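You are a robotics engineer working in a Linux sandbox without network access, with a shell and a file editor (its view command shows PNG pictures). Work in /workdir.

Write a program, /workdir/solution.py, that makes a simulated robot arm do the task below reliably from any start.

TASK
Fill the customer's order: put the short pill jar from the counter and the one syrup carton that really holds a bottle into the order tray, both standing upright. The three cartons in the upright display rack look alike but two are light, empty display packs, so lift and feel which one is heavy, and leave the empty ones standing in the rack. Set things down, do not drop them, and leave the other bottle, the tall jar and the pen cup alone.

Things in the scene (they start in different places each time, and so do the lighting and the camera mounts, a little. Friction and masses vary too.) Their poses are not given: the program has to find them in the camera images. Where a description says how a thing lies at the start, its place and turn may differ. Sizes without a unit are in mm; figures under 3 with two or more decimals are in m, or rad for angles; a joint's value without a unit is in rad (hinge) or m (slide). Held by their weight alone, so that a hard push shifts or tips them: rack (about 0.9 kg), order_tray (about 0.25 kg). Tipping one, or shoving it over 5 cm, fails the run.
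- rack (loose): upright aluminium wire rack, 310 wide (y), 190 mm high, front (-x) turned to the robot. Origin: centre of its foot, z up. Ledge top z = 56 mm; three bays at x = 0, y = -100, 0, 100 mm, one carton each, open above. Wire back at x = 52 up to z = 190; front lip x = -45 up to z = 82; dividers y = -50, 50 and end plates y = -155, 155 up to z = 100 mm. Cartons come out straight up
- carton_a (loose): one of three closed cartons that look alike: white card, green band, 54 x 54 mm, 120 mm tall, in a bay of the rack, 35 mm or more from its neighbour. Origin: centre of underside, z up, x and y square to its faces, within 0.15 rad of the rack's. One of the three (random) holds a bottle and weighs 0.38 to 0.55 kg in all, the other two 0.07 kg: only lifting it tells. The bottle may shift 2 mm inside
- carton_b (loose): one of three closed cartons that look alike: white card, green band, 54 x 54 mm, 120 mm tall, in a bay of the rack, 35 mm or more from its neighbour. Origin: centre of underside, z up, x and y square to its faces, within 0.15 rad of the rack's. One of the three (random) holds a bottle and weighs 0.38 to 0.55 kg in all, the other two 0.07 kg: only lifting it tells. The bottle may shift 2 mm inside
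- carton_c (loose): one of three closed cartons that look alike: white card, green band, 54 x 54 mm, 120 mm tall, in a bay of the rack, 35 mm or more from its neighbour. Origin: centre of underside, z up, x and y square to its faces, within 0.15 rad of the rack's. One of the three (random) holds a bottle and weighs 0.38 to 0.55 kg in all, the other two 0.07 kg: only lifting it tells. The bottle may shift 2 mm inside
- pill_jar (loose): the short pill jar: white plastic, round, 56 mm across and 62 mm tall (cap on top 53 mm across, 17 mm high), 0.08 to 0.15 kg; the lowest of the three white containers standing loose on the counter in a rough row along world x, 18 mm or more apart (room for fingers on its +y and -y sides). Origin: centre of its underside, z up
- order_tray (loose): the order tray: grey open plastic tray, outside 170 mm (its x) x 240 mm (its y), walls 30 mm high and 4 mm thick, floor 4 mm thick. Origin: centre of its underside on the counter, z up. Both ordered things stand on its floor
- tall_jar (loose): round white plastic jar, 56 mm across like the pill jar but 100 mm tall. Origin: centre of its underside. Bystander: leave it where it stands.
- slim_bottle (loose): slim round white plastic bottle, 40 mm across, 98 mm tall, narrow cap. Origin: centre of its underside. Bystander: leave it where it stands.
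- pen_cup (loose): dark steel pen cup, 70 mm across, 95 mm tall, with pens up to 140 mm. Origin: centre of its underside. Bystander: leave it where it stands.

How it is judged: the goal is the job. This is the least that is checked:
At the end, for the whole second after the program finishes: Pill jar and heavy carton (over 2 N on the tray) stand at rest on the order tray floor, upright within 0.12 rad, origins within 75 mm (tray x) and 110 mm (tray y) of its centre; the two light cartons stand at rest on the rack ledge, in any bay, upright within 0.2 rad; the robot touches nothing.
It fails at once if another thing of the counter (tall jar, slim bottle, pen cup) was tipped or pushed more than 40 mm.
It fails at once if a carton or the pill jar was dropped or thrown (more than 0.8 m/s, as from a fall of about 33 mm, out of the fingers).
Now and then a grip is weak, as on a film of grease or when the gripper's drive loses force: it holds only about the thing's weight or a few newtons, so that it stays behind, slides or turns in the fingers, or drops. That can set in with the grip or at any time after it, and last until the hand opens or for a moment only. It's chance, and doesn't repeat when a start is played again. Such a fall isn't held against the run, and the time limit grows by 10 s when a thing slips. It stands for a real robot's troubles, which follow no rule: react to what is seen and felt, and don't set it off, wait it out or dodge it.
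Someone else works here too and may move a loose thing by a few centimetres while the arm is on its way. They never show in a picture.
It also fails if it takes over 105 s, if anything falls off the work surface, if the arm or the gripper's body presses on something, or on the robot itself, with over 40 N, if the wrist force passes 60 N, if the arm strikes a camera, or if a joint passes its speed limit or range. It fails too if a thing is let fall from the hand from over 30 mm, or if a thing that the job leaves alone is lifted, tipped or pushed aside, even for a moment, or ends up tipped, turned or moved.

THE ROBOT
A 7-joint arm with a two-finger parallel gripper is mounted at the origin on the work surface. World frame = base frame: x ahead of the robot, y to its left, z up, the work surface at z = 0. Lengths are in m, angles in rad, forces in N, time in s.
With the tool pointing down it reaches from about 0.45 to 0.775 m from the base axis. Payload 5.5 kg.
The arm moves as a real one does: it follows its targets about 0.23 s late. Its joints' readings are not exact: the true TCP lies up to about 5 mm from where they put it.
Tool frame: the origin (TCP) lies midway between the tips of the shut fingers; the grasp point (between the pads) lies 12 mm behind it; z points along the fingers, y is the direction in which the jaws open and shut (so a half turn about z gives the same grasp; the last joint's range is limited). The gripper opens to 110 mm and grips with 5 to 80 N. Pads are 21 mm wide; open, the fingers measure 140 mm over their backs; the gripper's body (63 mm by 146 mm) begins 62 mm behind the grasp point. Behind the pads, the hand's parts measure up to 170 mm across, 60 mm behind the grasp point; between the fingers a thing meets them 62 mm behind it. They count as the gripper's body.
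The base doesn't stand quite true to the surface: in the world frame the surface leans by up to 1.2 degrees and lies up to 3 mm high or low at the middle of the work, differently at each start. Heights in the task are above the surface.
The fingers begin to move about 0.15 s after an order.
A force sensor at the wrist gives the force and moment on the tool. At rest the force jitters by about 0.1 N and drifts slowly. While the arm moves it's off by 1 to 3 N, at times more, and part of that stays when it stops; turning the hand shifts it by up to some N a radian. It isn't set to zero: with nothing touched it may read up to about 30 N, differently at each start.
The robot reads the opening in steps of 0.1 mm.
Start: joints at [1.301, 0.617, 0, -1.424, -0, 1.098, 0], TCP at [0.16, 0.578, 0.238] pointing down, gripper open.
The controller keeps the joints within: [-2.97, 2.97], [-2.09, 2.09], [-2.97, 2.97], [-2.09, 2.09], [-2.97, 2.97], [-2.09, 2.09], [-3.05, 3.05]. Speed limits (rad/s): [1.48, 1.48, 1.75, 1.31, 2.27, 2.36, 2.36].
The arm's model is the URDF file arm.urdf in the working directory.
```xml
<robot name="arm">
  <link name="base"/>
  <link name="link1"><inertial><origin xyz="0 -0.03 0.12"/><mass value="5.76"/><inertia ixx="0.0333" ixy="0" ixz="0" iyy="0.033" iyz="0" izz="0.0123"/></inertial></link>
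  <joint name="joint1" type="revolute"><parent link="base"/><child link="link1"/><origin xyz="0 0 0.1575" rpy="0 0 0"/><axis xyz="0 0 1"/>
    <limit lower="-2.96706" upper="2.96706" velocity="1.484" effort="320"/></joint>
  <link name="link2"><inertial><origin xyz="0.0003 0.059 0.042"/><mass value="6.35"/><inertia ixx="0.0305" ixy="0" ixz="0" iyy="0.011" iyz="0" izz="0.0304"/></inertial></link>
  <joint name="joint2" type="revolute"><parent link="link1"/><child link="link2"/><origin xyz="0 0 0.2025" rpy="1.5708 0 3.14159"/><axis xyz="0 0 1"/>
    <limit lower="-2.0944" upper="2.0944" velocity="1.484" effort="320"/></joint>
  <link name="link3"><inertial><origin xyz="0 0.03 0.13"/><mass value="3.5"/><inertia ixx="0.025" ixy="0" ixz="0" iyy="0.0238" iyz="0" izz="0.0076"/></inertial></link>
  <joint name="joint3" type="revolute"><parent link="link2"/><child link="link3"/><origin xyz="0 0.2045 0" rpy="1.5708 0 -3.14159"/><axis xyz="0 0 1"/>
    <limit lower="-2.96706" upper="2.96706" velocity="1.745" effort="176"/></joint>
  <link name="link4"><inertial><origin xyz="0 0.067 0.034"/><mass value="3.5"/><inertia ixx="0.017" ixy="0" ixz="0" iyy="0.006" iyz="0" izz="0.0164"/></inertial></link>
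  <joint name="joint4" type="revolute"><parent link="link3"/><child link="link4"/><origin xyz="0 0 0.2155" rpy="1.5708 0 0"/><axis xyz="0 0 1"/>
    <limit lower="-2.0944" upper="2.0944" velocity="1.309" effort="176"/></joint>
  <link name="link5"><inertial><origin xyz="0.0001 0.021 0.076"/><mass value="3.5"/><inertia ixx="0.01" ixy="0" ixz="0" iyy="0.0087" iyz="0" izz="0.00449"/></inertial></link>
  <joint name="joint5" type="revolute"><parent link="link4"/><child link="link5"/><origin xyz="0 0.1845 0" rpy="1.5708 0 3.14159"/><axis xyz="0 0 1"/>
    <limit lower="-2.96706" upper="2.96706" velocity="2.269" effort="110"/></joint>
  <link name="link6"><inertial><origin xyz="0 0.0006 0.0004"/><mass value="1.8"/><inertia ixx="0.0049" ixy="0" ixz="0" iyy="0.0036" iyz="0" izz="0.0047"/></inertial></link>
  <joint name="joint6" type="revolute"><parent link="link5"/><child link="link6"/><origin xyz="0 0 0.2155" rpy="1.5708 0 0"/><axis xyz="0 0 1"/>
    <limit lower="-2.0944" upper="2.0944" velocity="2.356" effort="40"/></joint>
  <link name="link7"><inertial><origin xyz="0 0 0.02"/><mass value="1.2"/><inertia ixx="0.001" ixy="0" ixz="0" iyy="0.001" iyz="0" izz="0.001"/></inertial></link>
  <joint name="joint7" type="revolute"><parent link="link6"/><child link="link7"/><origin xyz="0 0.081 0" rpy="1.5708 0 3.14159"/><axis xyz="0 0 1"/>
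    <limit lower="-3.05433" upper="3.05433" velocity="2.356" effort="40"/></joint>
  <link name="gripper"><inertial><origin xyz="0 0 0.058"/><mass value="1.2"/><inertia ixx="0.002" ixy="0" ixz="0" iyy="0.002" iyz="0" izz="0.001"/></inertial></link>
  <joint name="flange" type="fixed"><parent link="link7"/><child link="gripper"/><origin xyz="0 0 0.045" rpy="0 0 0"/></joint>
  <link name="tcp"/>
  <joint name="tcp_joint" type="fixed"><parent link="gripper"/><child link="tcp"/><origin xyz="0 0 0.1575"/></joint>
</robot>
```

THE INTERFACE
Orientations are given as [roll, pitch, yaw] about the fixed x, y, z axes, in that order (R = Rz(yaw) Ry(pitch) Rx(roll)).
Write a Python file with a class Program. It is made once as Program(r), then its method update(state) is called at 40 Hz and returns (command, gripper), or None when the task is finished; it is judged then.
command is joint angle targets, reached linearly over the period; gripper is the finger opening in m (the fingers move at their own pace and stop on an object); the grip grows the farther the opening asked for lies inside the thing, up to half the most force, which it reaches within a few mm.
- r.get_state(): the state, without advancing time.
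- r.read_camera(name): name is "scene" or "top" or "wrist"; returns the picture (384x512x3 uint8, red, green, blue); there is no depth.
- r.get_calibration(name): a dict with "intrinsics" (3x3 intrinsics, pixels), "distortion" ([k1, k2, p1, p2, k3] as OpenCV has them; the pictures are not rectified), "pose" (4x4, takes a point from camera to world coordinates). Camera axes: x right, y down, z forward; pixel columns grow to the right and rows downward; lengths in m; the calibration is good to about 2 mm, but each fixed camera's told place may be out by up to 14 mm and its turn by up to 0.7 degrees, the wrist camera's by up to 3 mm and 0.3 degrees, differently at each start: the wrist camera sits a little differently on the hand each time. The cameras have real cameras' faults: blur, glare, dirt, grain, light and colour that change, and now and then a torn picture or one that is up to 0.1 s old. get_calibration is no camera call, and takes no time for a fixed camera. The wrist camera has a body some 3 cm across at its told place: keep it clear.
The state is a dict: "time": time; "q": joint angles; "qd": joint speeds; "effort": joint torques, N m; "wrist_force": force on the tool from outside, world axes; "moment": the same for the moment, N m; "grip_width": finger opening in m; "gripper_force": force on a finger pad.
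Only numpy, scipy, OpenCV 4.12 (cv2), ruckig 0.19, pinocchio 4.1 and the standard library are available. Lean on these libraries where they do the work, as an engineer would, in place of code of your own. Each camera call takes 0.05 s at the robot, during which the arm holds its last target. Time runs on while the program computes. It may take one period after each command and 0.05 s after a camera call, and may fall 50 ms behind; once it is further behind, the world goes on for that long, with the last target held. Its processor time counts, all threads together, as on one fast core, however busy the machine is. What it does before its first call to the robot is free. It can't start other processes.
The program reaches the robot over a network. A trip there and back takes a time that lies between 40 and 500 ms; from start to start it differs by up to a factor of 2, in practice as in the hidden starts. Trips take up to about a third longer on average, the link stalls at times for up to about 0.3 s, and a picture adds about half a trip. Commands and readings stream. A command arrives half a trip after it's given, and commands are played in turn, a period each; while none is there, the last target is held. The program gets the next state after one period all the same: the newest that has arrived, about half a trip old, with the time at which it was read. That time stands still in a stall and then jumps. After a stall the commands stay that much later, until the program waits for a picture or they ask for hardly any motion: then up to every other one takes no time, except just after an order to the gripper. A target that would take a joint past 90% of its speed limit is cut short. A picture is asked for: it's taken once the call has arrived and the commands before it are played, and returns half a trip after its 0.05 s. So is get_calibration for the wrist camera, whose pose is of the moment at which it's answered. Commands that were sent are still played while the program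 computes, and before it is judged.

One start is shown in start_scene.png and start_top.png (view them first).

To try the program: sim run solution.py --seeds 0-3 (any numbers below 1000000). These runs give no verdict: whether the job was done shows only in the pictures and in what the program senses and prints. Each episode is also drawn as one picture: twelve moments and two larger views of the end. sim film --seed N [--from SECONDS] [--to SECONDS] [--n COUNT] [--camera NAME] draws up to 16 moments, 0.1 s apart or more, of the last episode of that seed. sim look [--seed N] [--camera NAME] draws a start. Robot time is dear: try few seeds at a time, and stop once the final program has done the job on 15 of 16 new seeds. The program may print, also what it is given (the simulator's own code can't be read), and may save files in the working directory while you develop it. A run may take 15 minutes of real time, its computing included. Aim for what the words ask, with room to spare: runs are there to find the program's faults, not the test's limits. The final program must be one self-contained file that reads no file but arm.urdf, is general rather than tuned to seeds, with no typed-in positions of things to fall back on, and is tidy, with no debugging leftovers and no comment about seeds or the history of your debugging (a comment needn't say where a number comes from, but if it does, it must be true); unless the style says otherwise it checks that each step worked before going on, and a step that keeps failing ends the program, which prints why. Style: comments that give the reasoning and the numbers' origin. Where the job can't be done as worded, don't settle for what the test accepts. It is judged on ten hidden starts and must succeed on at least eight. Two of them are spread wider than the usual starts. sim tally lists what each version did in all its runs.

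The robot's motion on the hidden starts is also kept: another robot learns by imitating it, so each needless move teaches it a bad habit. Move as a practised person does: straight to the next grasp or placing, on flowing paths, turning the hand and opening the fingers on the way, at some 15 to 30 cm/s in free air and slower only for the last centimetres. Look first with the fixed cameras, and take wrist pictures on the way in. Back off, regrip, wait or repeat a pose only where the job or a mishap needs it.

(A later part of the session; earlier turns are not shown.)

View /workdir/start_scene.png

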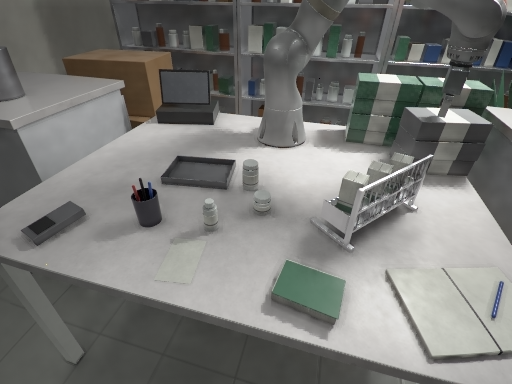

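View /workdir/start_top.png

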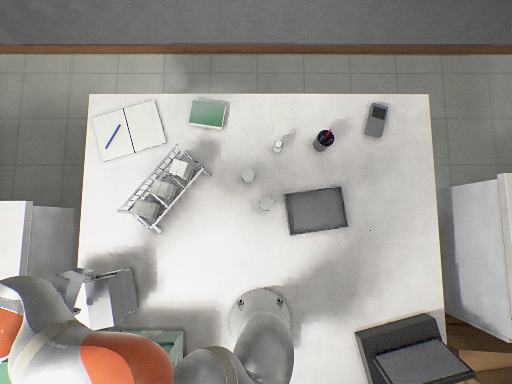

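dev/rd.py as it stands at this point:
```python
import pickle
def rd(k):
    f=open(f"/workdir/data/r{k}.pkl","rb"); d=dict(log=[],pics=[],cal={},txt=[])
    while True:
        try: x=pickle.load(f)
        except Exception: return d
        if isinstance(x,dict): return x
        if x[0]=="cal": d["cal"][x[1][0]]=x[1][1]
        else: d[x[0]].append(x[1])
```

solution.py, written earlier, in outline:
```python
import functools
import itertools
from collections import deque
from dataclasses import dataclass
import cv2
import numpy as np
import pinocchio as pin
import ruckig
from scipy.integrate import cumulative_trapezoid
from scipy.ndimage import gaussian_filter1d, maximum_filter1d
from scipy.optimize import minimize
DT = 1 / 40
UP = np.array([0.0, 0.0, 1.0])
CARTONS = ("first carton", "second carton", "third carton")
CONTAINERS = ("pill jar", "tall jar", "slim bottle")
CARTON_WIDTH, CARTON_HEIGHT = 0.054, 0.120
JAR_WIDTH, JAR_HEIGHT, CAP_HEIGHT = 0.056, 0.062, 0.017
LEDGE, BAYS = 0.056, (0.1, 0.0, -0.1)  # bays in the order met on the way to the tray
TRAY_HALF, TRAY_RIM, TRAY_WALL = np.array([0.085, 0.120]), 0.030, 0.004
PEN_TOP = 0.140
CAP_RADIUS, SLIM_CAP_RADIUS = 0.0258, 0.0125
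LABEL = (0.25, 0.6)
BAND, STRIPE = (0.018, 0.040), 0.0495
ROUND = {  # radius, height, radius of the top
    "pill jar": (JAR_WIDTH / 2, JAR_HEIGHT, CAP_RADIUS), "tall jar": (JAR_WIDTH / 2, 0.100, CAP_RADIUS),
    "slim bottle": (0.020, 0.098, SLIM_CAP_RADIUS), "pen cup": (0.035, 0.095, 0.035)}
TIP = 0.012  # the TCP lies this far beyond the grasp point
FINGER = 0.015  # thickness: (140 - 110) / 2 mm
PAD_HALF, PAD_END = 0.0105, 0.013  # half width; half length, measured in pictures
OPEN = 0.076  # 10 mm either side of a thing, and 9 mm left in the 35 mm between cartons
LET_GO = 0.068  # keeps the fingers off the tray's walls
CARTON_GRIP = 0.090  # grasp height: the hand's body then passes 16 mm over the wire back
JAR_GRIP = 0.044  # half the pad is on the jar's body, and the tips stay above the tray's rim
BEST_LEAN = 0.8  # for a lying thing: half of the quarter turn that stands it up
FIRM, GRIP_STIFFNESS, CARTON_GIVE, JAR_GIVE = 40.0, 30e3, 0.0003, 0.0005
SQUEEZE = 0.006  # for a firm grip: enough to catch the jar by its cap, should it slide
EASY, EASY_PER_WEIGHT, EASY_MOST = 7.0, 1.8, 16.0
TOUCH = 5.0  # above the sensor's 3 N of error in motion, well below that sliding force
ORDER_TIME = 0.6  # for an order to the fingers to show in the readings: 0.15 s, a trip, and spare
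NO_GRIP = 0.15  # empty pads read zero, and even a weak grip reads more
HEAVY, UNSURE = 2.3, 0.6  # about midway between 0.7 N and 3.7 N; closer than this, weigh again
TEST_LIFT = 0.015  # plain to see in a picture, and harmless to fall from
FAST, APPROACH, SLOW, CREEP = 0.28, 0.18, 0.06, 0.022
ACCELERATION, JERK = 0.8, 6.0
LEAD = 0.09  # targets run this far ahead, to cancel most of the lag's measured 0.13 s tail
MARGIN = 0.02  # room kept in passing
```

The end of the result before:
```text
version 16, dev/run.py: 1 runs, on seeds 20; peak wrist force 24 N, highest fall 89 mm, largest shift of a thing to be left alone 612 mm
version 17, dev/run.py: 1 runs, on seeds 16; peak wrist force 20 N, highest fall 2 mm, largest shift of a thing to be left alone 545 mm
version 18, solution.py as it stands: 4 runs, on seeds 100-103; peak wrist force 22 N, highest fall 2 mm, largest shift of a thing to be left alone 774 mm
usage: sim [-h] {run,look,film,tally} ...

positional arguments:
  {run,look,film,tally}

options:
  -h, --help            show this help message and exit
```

```bash
cd /workdir && sim film --seed 103 --from 26.5 --to 33 --n 16 --camera wrist; cat dev/hook.py dev/hook2.py dev/tr.py
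```

```text
picture: /workdir/pics/part_1_103.png

import pickle as _pk, os as _os, time as _tm, builtins as _b
np.set_printoptions(precision=4,suppress=True,linewidth=170)
_k=2
while True:
    try: _f=open(f"/workdir/data/r{_k}.pkl","xb",buffering=0); break
    except FileExistsError: _k+=1
def _put(k,v): _f.write(_pk.dumps((k,v)))
class _R:
    def __init__(s,r): s.r=r
    def get_state(s): return s.r.get_state()
    def get_calibration(s,n): c=s.r.get_calibration(n); _put("cal",(n,c)); return c
    def read_camera(s,n):
        im=s.r.read_camera(n); p=s.p
        _put("pics",dict(n=n,im=im,st=s.r.get_state(),mount=p.mount.copy(),things={k:(t.place.copy(),t.yaw) for k,t in getattr(p,"things",{}).items()},held=p.load.thing.name if p.load else None,load=(p.load.points,p.load.foot,p.load.slid) if p.load else None)); return im
_P=Program
class Program(_P):
    def __init__(s,r):
        w=_R(r); w.p=s; super().__init__(w); _b.print("log",_k)
        def pr(*a):
            t="%.2f "%s.state["time"]+" ".join(str(x) for x in a).replace("array","").replace("np.float64",""); _put("txt",t); _b.print(t)
        globals()["print"]=pr
    def update(s,st):
        t0=_tm.process_time()
        try: c=super().update(st)
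        except Exception:
            import traceback; print(traceback.format_exc()); c=None
        _put("log",(st,c,getattr(s,"pose",None),_tm.process_time()-t0))
        return c

_V=True
def _wrapf(n):
    f=globals()[n]
    def g(*a,**k):
        t0=_tm.process_time(); r=f(*a,**k)
        near=next(x for x in a if isinstance(x,np.ndarray))
        if _V: print(" ",n,a[1] if isinstance(a[1],str) else "",[(round(x[0],2),np.round((x[1]-near)*1000).astype(int),*[round(float(y),2) for y in x[2:]]) for x in sorted(r,key=lambda x:-x[0])[:3]],"%dms"%((_tm.process_time()-t0)*1000))
        return r
    globals()[n]=g
for _n in ("find_cartons","find_round","find_lying","find_tray"): _wrapf(_n)
_P2=Program
class Program(_P2):
    def sight_slide(s,v):
        r=super().sight_slide(v)
        if r is None or abs(r)>.0025: print("  slide",r)
        return r
    def descend(s,goal,a,b,c):
        r=yield from super().descend(goal,a,b,c)
        if r is not None or b==CREEP: print("  touch",None if r is None else round((r-goal[2]-(a+.008)/2)*1000,1),goal,"grip %.1f"%s.state["gripper_force"])
        return r
    def grasp(s,t):
        r=yield from super().grasp(t)
        if not t.in_rack: print("  grasped",s.pose,s.state["grip_width"])
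        return r
import sys,pickle,numpy as np; sys.path.insert(0,"."); from solution import Arm
np.set_printoptions(precision=1,suppress=True,linewidth=170); A=Arm()
d=__import__("rd").rd(sys.argv[1]); t0,t1=map(float,sys.argv[2:4]); n=int(sys.argv[4]) if len(sys.argv)>4 else 1
for st,c,pose,cpu in [l for l in d["log"] if t0<=l[0]["time"]<=t1][::n]:
    print("%.2f"%st["time"],pose[:3]*1000,A.hand(st["q"])[:3,3]*1000,st["wrist_force"],"%.1f %.1f %.1f"%(c[1]*1000 if c else 0,st["grip_width"]*1000,st["gripper_force"]),"%.0f"%(cpu*1000) if cpu>.02 else "")
```

View /workdir/pics/part_1_103.png

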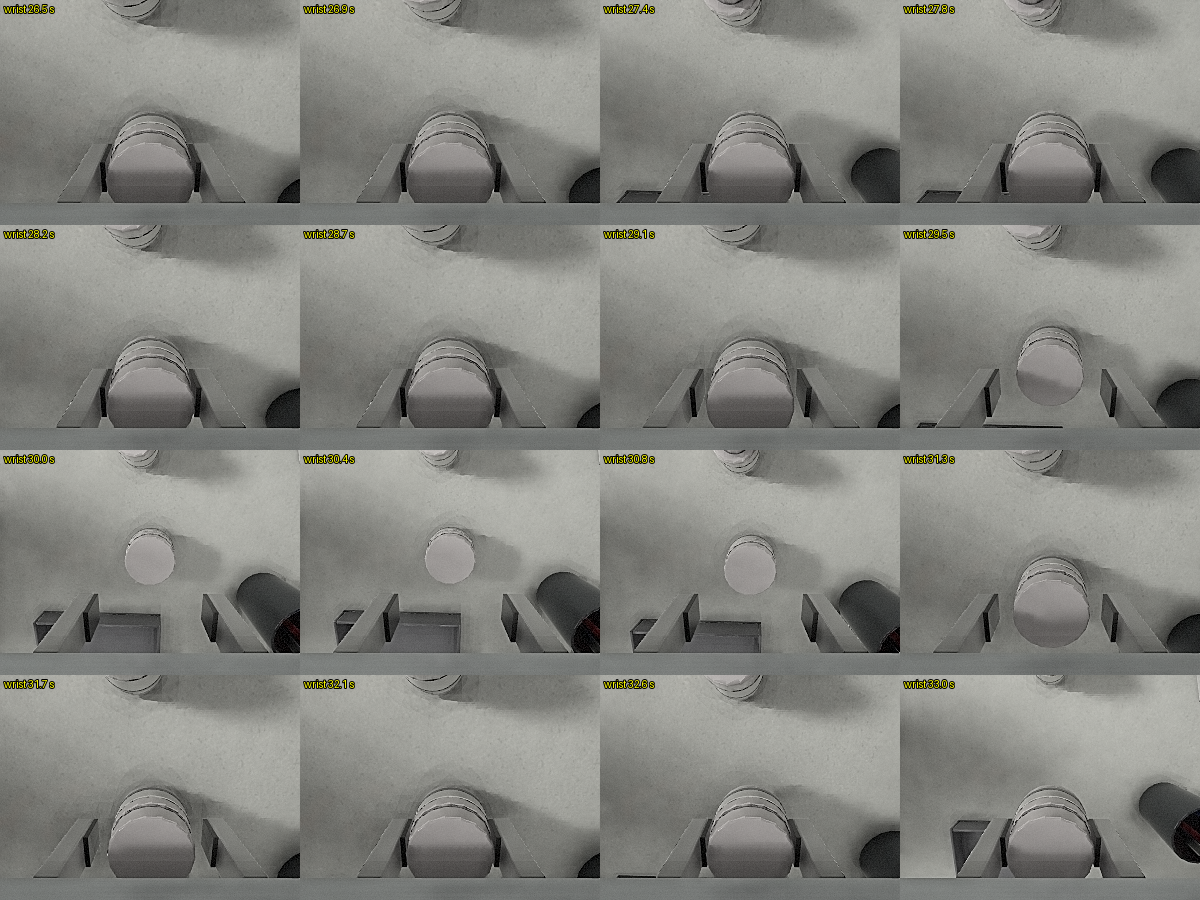

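```bash
cd /workdir && cat > dev/gf.py <<'E'
import sys,numpy as np; sys.path.insert(0,"."); sys.path.insert(0,"dev")
import rd
from solution import Arm
A=Arm()
for k in range(10,28):
    try: L=rd.rd(str(k))["log"]
    except Exception as e: continue
    for i in range(1,len(L)-40):
        if L[i][0]["gripper_force"]>0.15 and L[i-1][0]["gripper_force"]<=0.15 and L[i][2][2]<0.07 and L[i][1] and L[i][1][1]<0.053:
            z0=L[i][2][2]
            j=next((j for j in range(i,i+40) if L[j][2][2]>z0+1e-5),None)
            print(k,"%.1f"%L[i][0]["time"],"lift@",None if j is None else j-i,[round(l[0]["gripper_force"]) for l in L[i:i+26]])
E
python3 dev/gf.py
```

```bash
cd /workdir && sim run solution.py --seeds 104-107
```

```text
10 24.2 lift@ 2 [40, 40, 40, 40, 40, 40, 40, 40, 40, 40, 40, 40, 40, 40, 40, 40, 40, 40, 40, 40, 40, 40, 40, 40, 40, 40]
11 16.5 lift@ 2 [40, 40, 40, 40, 40, 40, 40, 40, 40, 40, 40, 40, 40, 40, 40, 40, 40, 40, 40, 40, 40, 40, 40, 40, 40, 40]
12 22.5 lift@ 2 [1, 40, 40, 40, 40, 40, 40, 40, 40, 17, 10, 7, 6, 6, 6, 6, 6, 6, 6, 6, 6, 6, 6, 6, 6, 5]
12 27.7 lift@ 2 [1, 41, 40, 40, 40, 40, 40, 40, 40, 40, 40, 40, 40, 40, 40, 40, 40, 40, 40, 40, 40, 40, 40, 40, 40, 40]
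13 26.8 lift@ 2 [1, 40, 40, 40, 40, 40, 40, 40, 40, 40, 40, 40, 40, 40, 40, 40, 40, 40, 40, 40, 40, 40, 40, 40, 40, 40]
14 21.2 lift@ 2 [40, 40, 40, 40, 40, 40, 40, 40, 40, 40, 40, 40, 40, 40, 40, 40, 40, 40, 40, 40, 40, 40, 40, 40, 40, 40]
17 17.6 lift@ 2 [40, 40, 40, 40, 40, 40, 40, 40, 40, 40, 40, 40, 40, 40, 40, 40, 40, 40, 40, 40, 40, 40, 40, 40, 40, 40]
17 28.2 lift@ 2 [40, 40, 40, 40, 40, 40, 40, 40, 40, 40, 40, 40, 40, 40, 40, 40, 40, 40, 40, 40, 40, 40, 40, 40, 40, 40]
18 16.8 lift@ 2 [40, 40, 40, 40, 40, 40, 40, 40, 40, 38, 38, 37, 37, 37, 37, 37, 37, 37, 37, 37, 37, 37, 37, 37, 37, 37]
18 26.4 lift@ 2 [1, 40, 40, 40, 40, 40, 40, 40, 40, 40, 40, 40, 40, 40, 40, 40, 40, 40, 40, 40, 40, 40, 40, 40, 40, 40]
18 36.8 lift@ 2 [2, 40, 40, 40, 40, 40, 40, 40, 40, 40, 40, 40, 40, 40, 40, 40, 40, 40, 40, 40, 40, 40, 40, 40, 40, 40]
18 44.4 lift@ 2 [1, 40, 40, 40, 40, 40, 40, 40, 40, 40, 40, 40, 40, 40, 40, 40, 40, 40, 40, 40, 40, 40, 40, 40, 40, 40]
18 52.0 lift@ 2 [40, 40, 40, 40, 40, 40, 40, 40, 40, 40, 40, 40, 40, 40, 40, 40, 40, 40, 40, 40, 40, 40, 40, 40, 40, 40]
18 59.9 lift@ 2 [40, 40, 40, 40, 40, 40, 40, 40, 40, 40, 40, 40, 40, 40, 40, 40, 40, 40, 40, 40, 40, 40, 40, 40, 40, 40]
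19 16.7 lift@ 2 [40, 40, 40, 40, 40, 40, 40, 40, 40, 40, 40, 40, 40, 40, 40, 40, 40, 40, 40, 40, 40, 40, 40, 40, 40, 40]
19 30.6 lift@ 2 [2, 40, 40, 40, 40, 40, 40, 40, 40, 40, 40, 40, 40, 40, 40, 40, 40, 40, 40, 40, 40, 40, 40, 40, 40, 40]
20 20.7 lift@ 5 [40, 40, 40, 40, 40, 40, 40, 40, 40, 40, 40, 40, 40, 40, 40, 40, 40, 40, 40, 40, 40, 40, 40, 40, 40, 40]
20 30.8 lift@ 2 [18, 40, 40, 40, 40, 40, 40, 40, 40, 40, 40, 40, 40, 40, 40, 40, 40, 40, 40, 40, 40, 40, 40, 40, 40, 40]
20 43.0 lift@ 2 [1, 40, 40, 40, 40, 40, 40, 40, 40, 40, 40, 40, 40, 40, 40, 40, 40, 40, 40, 40, 40, 40, 40, 40, 40, 40]
21 29.7 lift@ 2 [2, 40, 40, 40, 40, 40, 40, 40, 30, 17, 14, 14, 13, 13, 13, 13, 13, 13, 13, 13, 13, 13, 13, 13, 13, 13]
21 35.6 lift@ 2 [29, 40, 40, 40, 40, 40, 40, 30, 17, 7, 4, 2, 1, 1, 1, 1, 1, 1, 1, 1, 1, 1, 1, 1, 1, 1]
21 41.9 lift@ 2 [30, 40, 40, 40, 40, 40, 40, 40, 40, 40, 40, 40, 40, 40, 40, 40, 40, 40, 40, 40, 40, 40, 40, 40, 40, 40]
21 53.4 lift@ 2 [41, 40, 40, 40, 40, 40, 40, 40, 40, 40, 40, 40, 40, 40, 40, 40, 40, 40, 40, 40, 40, 40, 40, 40, 40, 40]
23 21.8 lift@ 2 [2, 40, 40, 40, 40, 40, 40, 40, 40, 40, 40, 40, 40, 40, 40, 40, 40, 40, 40, 40, 40, 40, 40, 40, 40, 40]
23 33.6 lift@ 2 [1, 40, 40, 40, 40, 40, 40, 40, 40, 40, 40, 40, 40, 40, 40, 40, 40, 40, 40, 40, 40, 40, 40, 40, 40, 40]
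24 18.0 lift@ 2 [40, 40, 40, 40, 40, 40, 40, 40, 40, 40, 40, 40, 40, 40, 40, 40, 40, 40, 40, 40, 40, 40, 40, 40, 40, 40]
24 25.9 lift@ 2 [0, 40, 40, 40, 40, 40, 40, 40, 40, 40, 40, 40, 40, 40, 40, 40, 40, 40, 40, 40, 40, 40, 40, 40, 40, 40]
25 28.5 lift@ 2 [1, 40, 40, 40, 40, 40, 40, 40, 40, 40, 40, 40, 40, 40, 40, 23, 9, 7, 6, 5, 5, 5, 5, 5, 5, 5]
25 35.0 lift@ 2 [40, 40, 40, 40, 40, 40, 40, 40, 40, 40, 40, 40, 40, 40, 40, 40, 40, 40, 40, 40, 40, 40, 40, 40, 40, 40]
26 25.9 lift@ 2 [26, 40, 40, 40, 40, 40, 40, 40, 40, 40, 40, 40, 40, 40, 40, 40, 40, 40, 40, 40, 40, 40, 40, 40, 40, 40]
26 36.9 lift@ 2 [40, 40, 40, 40, 40, 40, 40, 40, 40, 40, 40, 40, 40, 40, 40, 40, 40, 40, 40, 40, 40, 40, 40, 40, 40, 40]
27 29.7 lift@ 2 [1, 40, 40, 40, 40, 40, 40, 40, 40, 40, 40, 40, 40, 40, 40, 40, 40, 40, 40, 40, 40, 40, 40, 40, 40, 40]
```

```text
seed 104: ran (28.8 s, 0.58 s of it while the program computed)
  peaks (forces smoothed over 0.04 s; joint_speed as a share of its limit): {'wrist_N': 19.9, 'joint_speed': 0.38}
  printed:
    The first carton weighs 1.0 N.
    The second carton weighs 4.8 N.
    The order is in the tray.
seed 105: ran (29.68 s, 0.59 s of it while the program computed)
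  peaks (forces smoothed over 0.04 s; joint_speed as a share of its limit): {'wrist_N': 19.39, 'joint_speed': 0.53}; upsets: ['pill_jar was moved 29 mm at 18.8 s']
  printed:
    The first carton weighs 0.6 N.
    The second carton weighs 4.5 N.
    The order is in the tray.
seed 106: ran (31.62 s, 0.6 s of it while the program computed)
  peaks (forces smoothed over 0.04 s; joint_speed as a share of its limit): {'wrist_N': 24.12, 'joint_speed': 0.37}
  printed:
    The first carton weighs 0.9 N.
    The second carton weighs 4.0 N.
    The order is in the tray.
seed 107: ran (27.73 s, 0.61 s of it while the program computed)
  peaks (forces smoothed over 0.04 s; joint_speed as a share of its limit): {'wrist_N': 18.33, 'joint_speed': 0.46}
  printed:
    The first carton weighs 0.7 N.
    The second carton weighs 4.7 N.
    The order is in the tray.
seed 104 drawn, picture: /workdir/pics/film_56_104.png
seed 105 drawn, picture: /workdir/pics/film_56_105.png
seed 106 drawn, picture: /workdir/pics/film_56_106.png
seed 107 drawn, picture: /workdir/pics/film_56_107.png
4 run
```

```bash
cd /workdir && cat > dev/ends.py <<'E'
import sys,cv2,numpy as np
ims=[cv2.imread(f)[675:] for f in sys.argv[1:]]
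cv2.imwrite("pics/ends.png",np.vstack(ims))
E
python3 dev/ends.py pics/film_56_10[4-7].png
```

View /workdir/pics/ends.png

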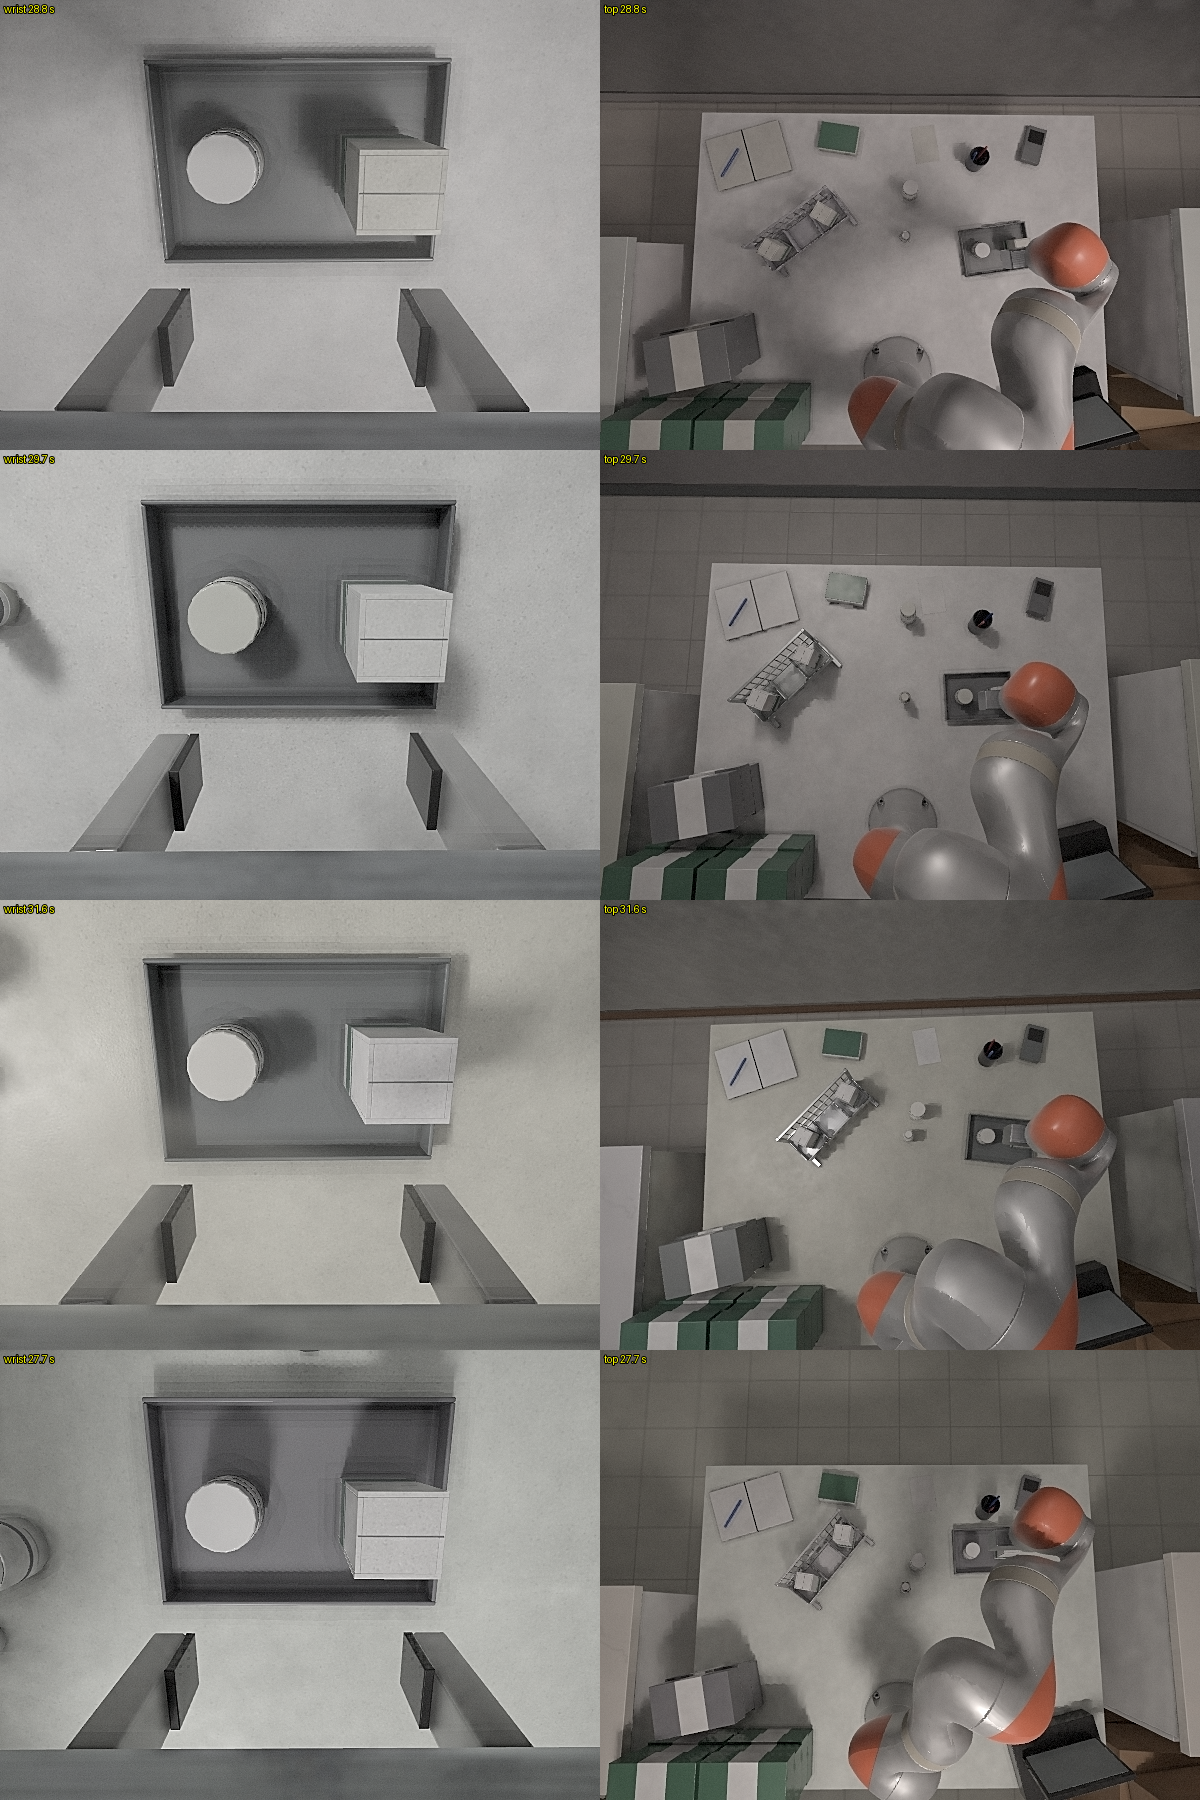

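```bash
cd /workdir && sim run solution.py --seeds 108-111 && python3 dev/ends.py pics/film_*_10[89].png pics/film_*_11[01].png
```

View /workdir/pics/ends.png

```text
seed 108: ran (33.93 s, 0.62 s of it while the program computed)
  peaks (forces smoothed over 0.04 s; joint_speed as a share of its limit): {'wrist_N': 20.8, 'joint_speed': 0.58}; upsets: ['pill_jar was moved 27 mm at 18.6 s']
  printed:
    The first carton weighs 0.9 N.
    The second carton weighs 0.8 N.
    The third carton weighs 4.3 N.
    The order is in the tray.
seed 109: ran (23.88 s, 0.37 s of it while the program computed)
  peaks (forces smoothed over 0.04 s; joint_speed as a share of its limit): {'wrist_N': 24.06, 'joint_speed': 0.43}
  printed:
    The first carton weighs 4.4 N.
    The order is in the tray.
seed 110: ran (37.14 s, 0.49 s of it while the program computed)
  peaks (forces smoothed over 0.04 s; joint_speed as a share of its limit): {'wrist_N': 26.17, 'joint_speed': 0.56}
  printed:
    The first carton weighs 0.9 N.
    The second carton weighs 0.9 N.
    The third carton weighs 4.8 N.
    The order is in the tray.
seed 111: ran (24.37 s, 0.38 s of it while the program computed)
  peaks (forces smoothed over 0.04 s; joint_speed as a share of its limit): {'wrist_N': 21.91, 'joint_speed': 0.58}
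  printed:
    The first carton weighs 4.5 N.
    The order is in the tray.
seed 108 drawn, picture: /workdir/pics/film_60_108.png
seed 109 drawn, picture: /workdir/pics/film_60_109.png
seed 110 drawn, picture: /workdir/pics/film_60_110.png
seed 111 drawn, picture: /workdir/pics/film_60_111.png
4 run
```

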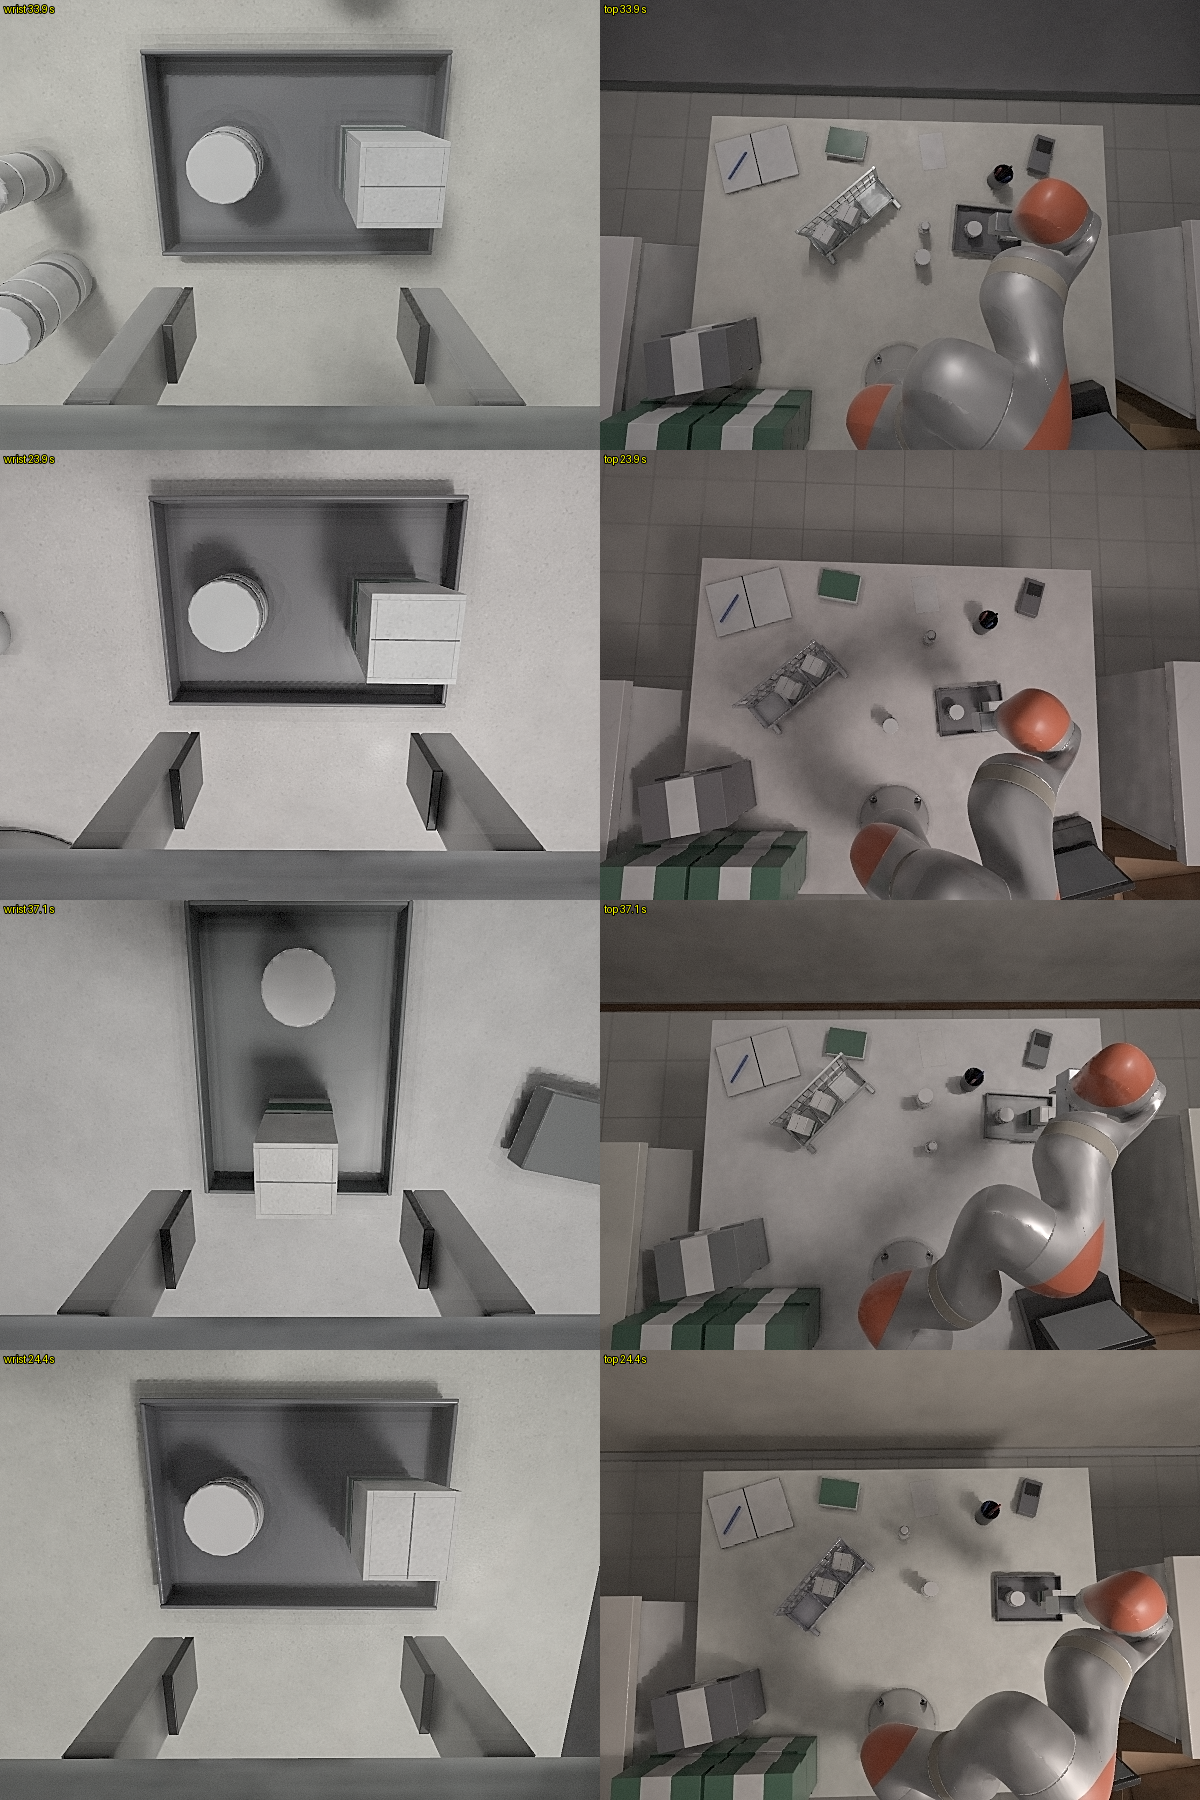

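```bash
cd /workdir && sim run solution.py --seeds 112-115 && python3 dev/ends.py pics/film_*_11[2-5].png; sim tally | tail -2
awk 'length>120' solution.py; grep -n -i -E "seed|debug|todo|open\(" solution.py
python3 - <<'E'
import ast,re
s=open("solution.py").read(); t=ast.parse(s)
names={n.name for n in ast.walk(t) if isinstance(n,(ast.FunctionDef,ast.ClassDef))}|{n.id for n in ast.walk(t) if isinstance(n,ast.Name) and isinstance(n.ctx,ast.Store)}|{a.asname or a.name for n in ast.walk(t) if isinstance(n,(ast.Import,ast.ImportFrom)) for a in n.names}
print("used once:",[n for n in names if len(re.findall(r"\b"+n+r"\b",s))<2])
E
```

View /workdir/pics/ends.png

```text
seed 112: ran (24.22 s, 0.49 s of it while the program computed)
  peaks (forces smoothed over 0.04 s; joint_speed as a share of its limit): {'wrist_N': 18.22, 'joint_speed': 0.38}
  printed:
    The first carton weighs 4.9 N.
    The order is in the tray.
seed 113: ran (23.37 s, 0.54 s of it while the program computed)
  peaks (forces smoothed over 0.04 s; joint_speed as a share of its limit): {'wrist_N': 17.54, 'joint_speed': 0.45}
  printed:
    The first carton weighs 4.4 N.
    The order is in the tray.
seed 114: ran (24.53 s, 0.5 s of it while the program computed)
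  peaks (forces smoothed over 0.04 s; joint_speed as a share of its limit): {'wrist_N': 21.26, 'joint_speed': 0.37}
  printed:
    The first carton weighs 4.6 N.
    The order is in the tray.
seed 115: ran (23.18 s, 0.54 s of it while the program computed)
  peaks (forces smoothed over 0.04 s; joint_speed as a share of its limit): {'wrist_N': 19.27, 'joint_speed': 0.46}
  printed:
    The first carton weighs 5.1 N.
    The order is in the tray.
seed 112 drawn, picture: /workdir/pics/film_64_112.png
seed 113 drawn, picture: /workdir/pics/film_64_113.png
seed 114 drawn, picture: /workdir/pics/film_64_114.png
seed 115 drawn, picture: /workdir/pics/film_64_115.png
4 run
version 17, dev/run.py: 1 runs, on seeds 16; peak wrist force 20 N, highest fall 2 mm, largest shift of a thing to be left alone 545 mm
version 18, solution.py as it stands: 16 runs, on seeds 100-115; peak wrist force 26 N, highest fall 2 mm, largest shift of a thing to be left alone 862 mm
used once: ['Program']
```

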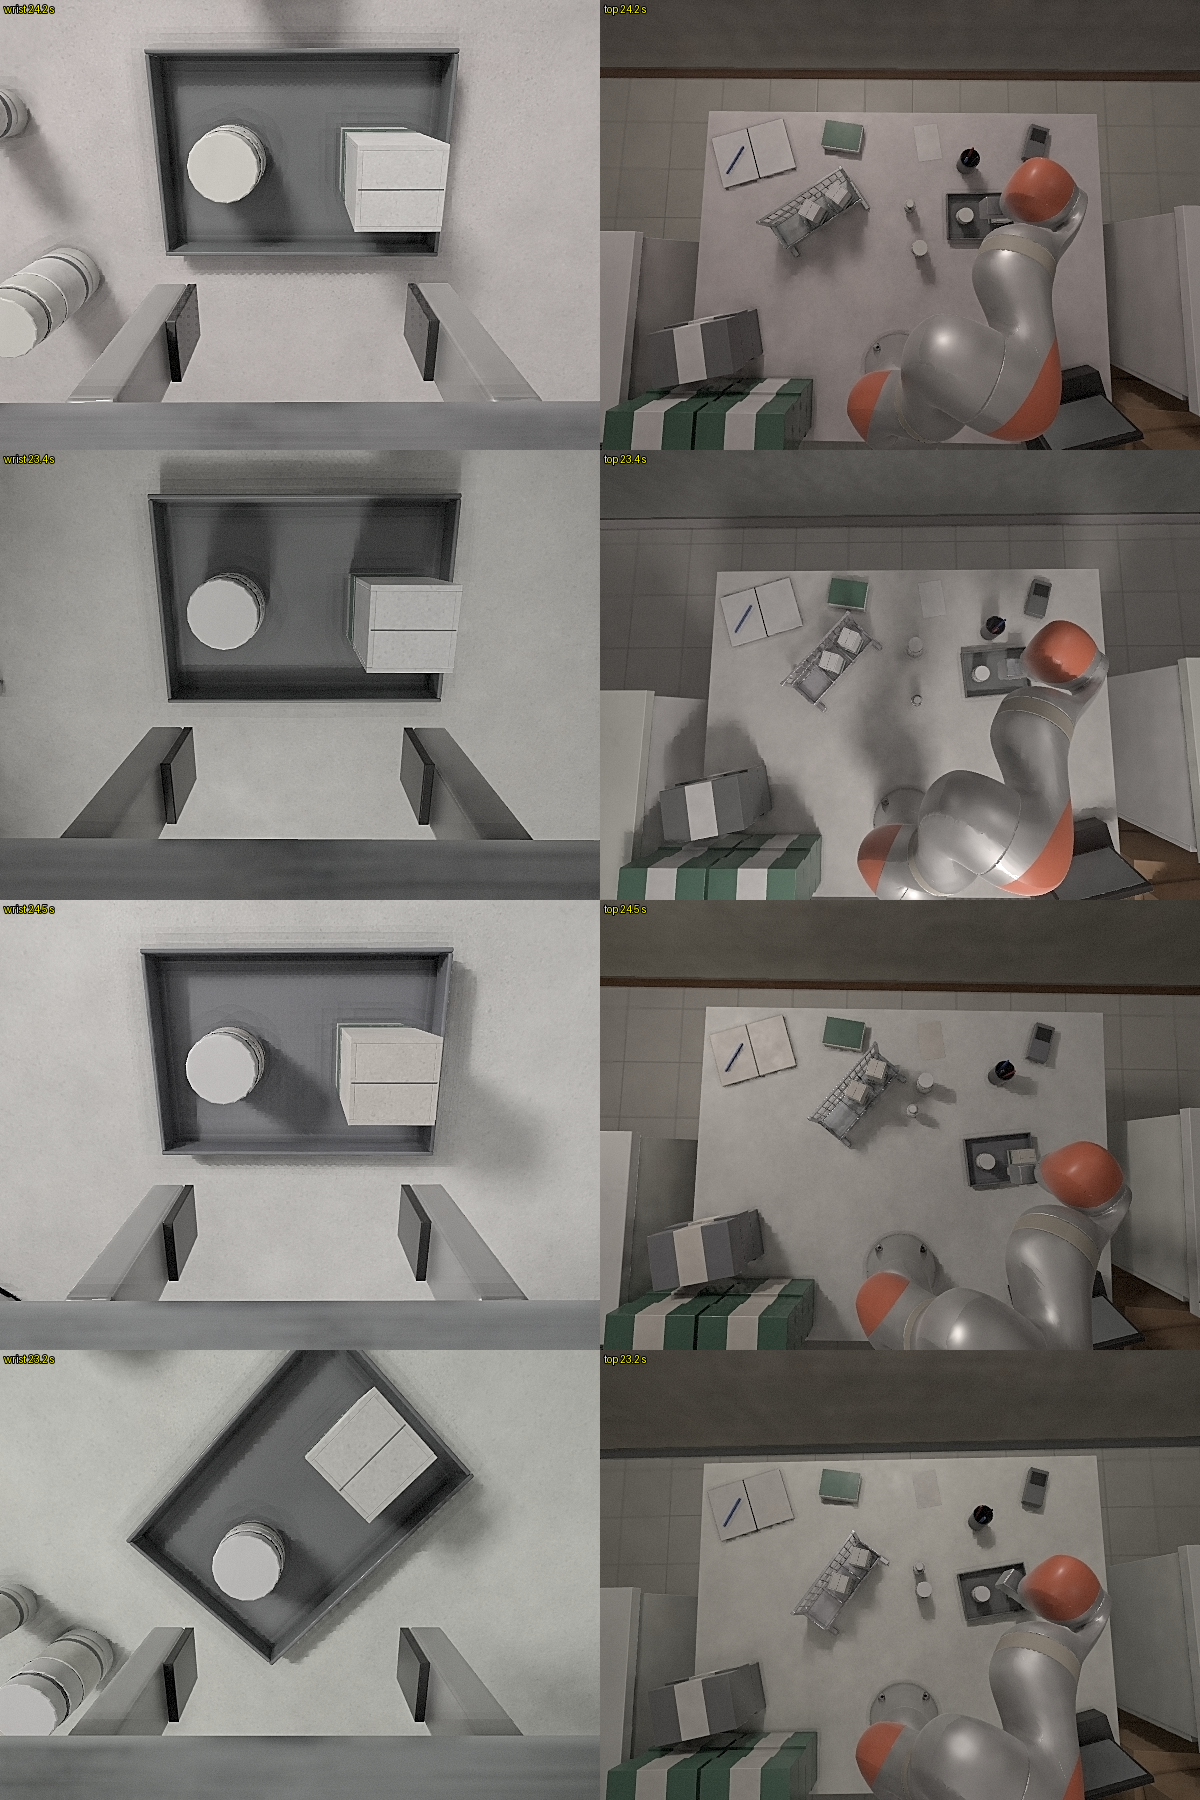

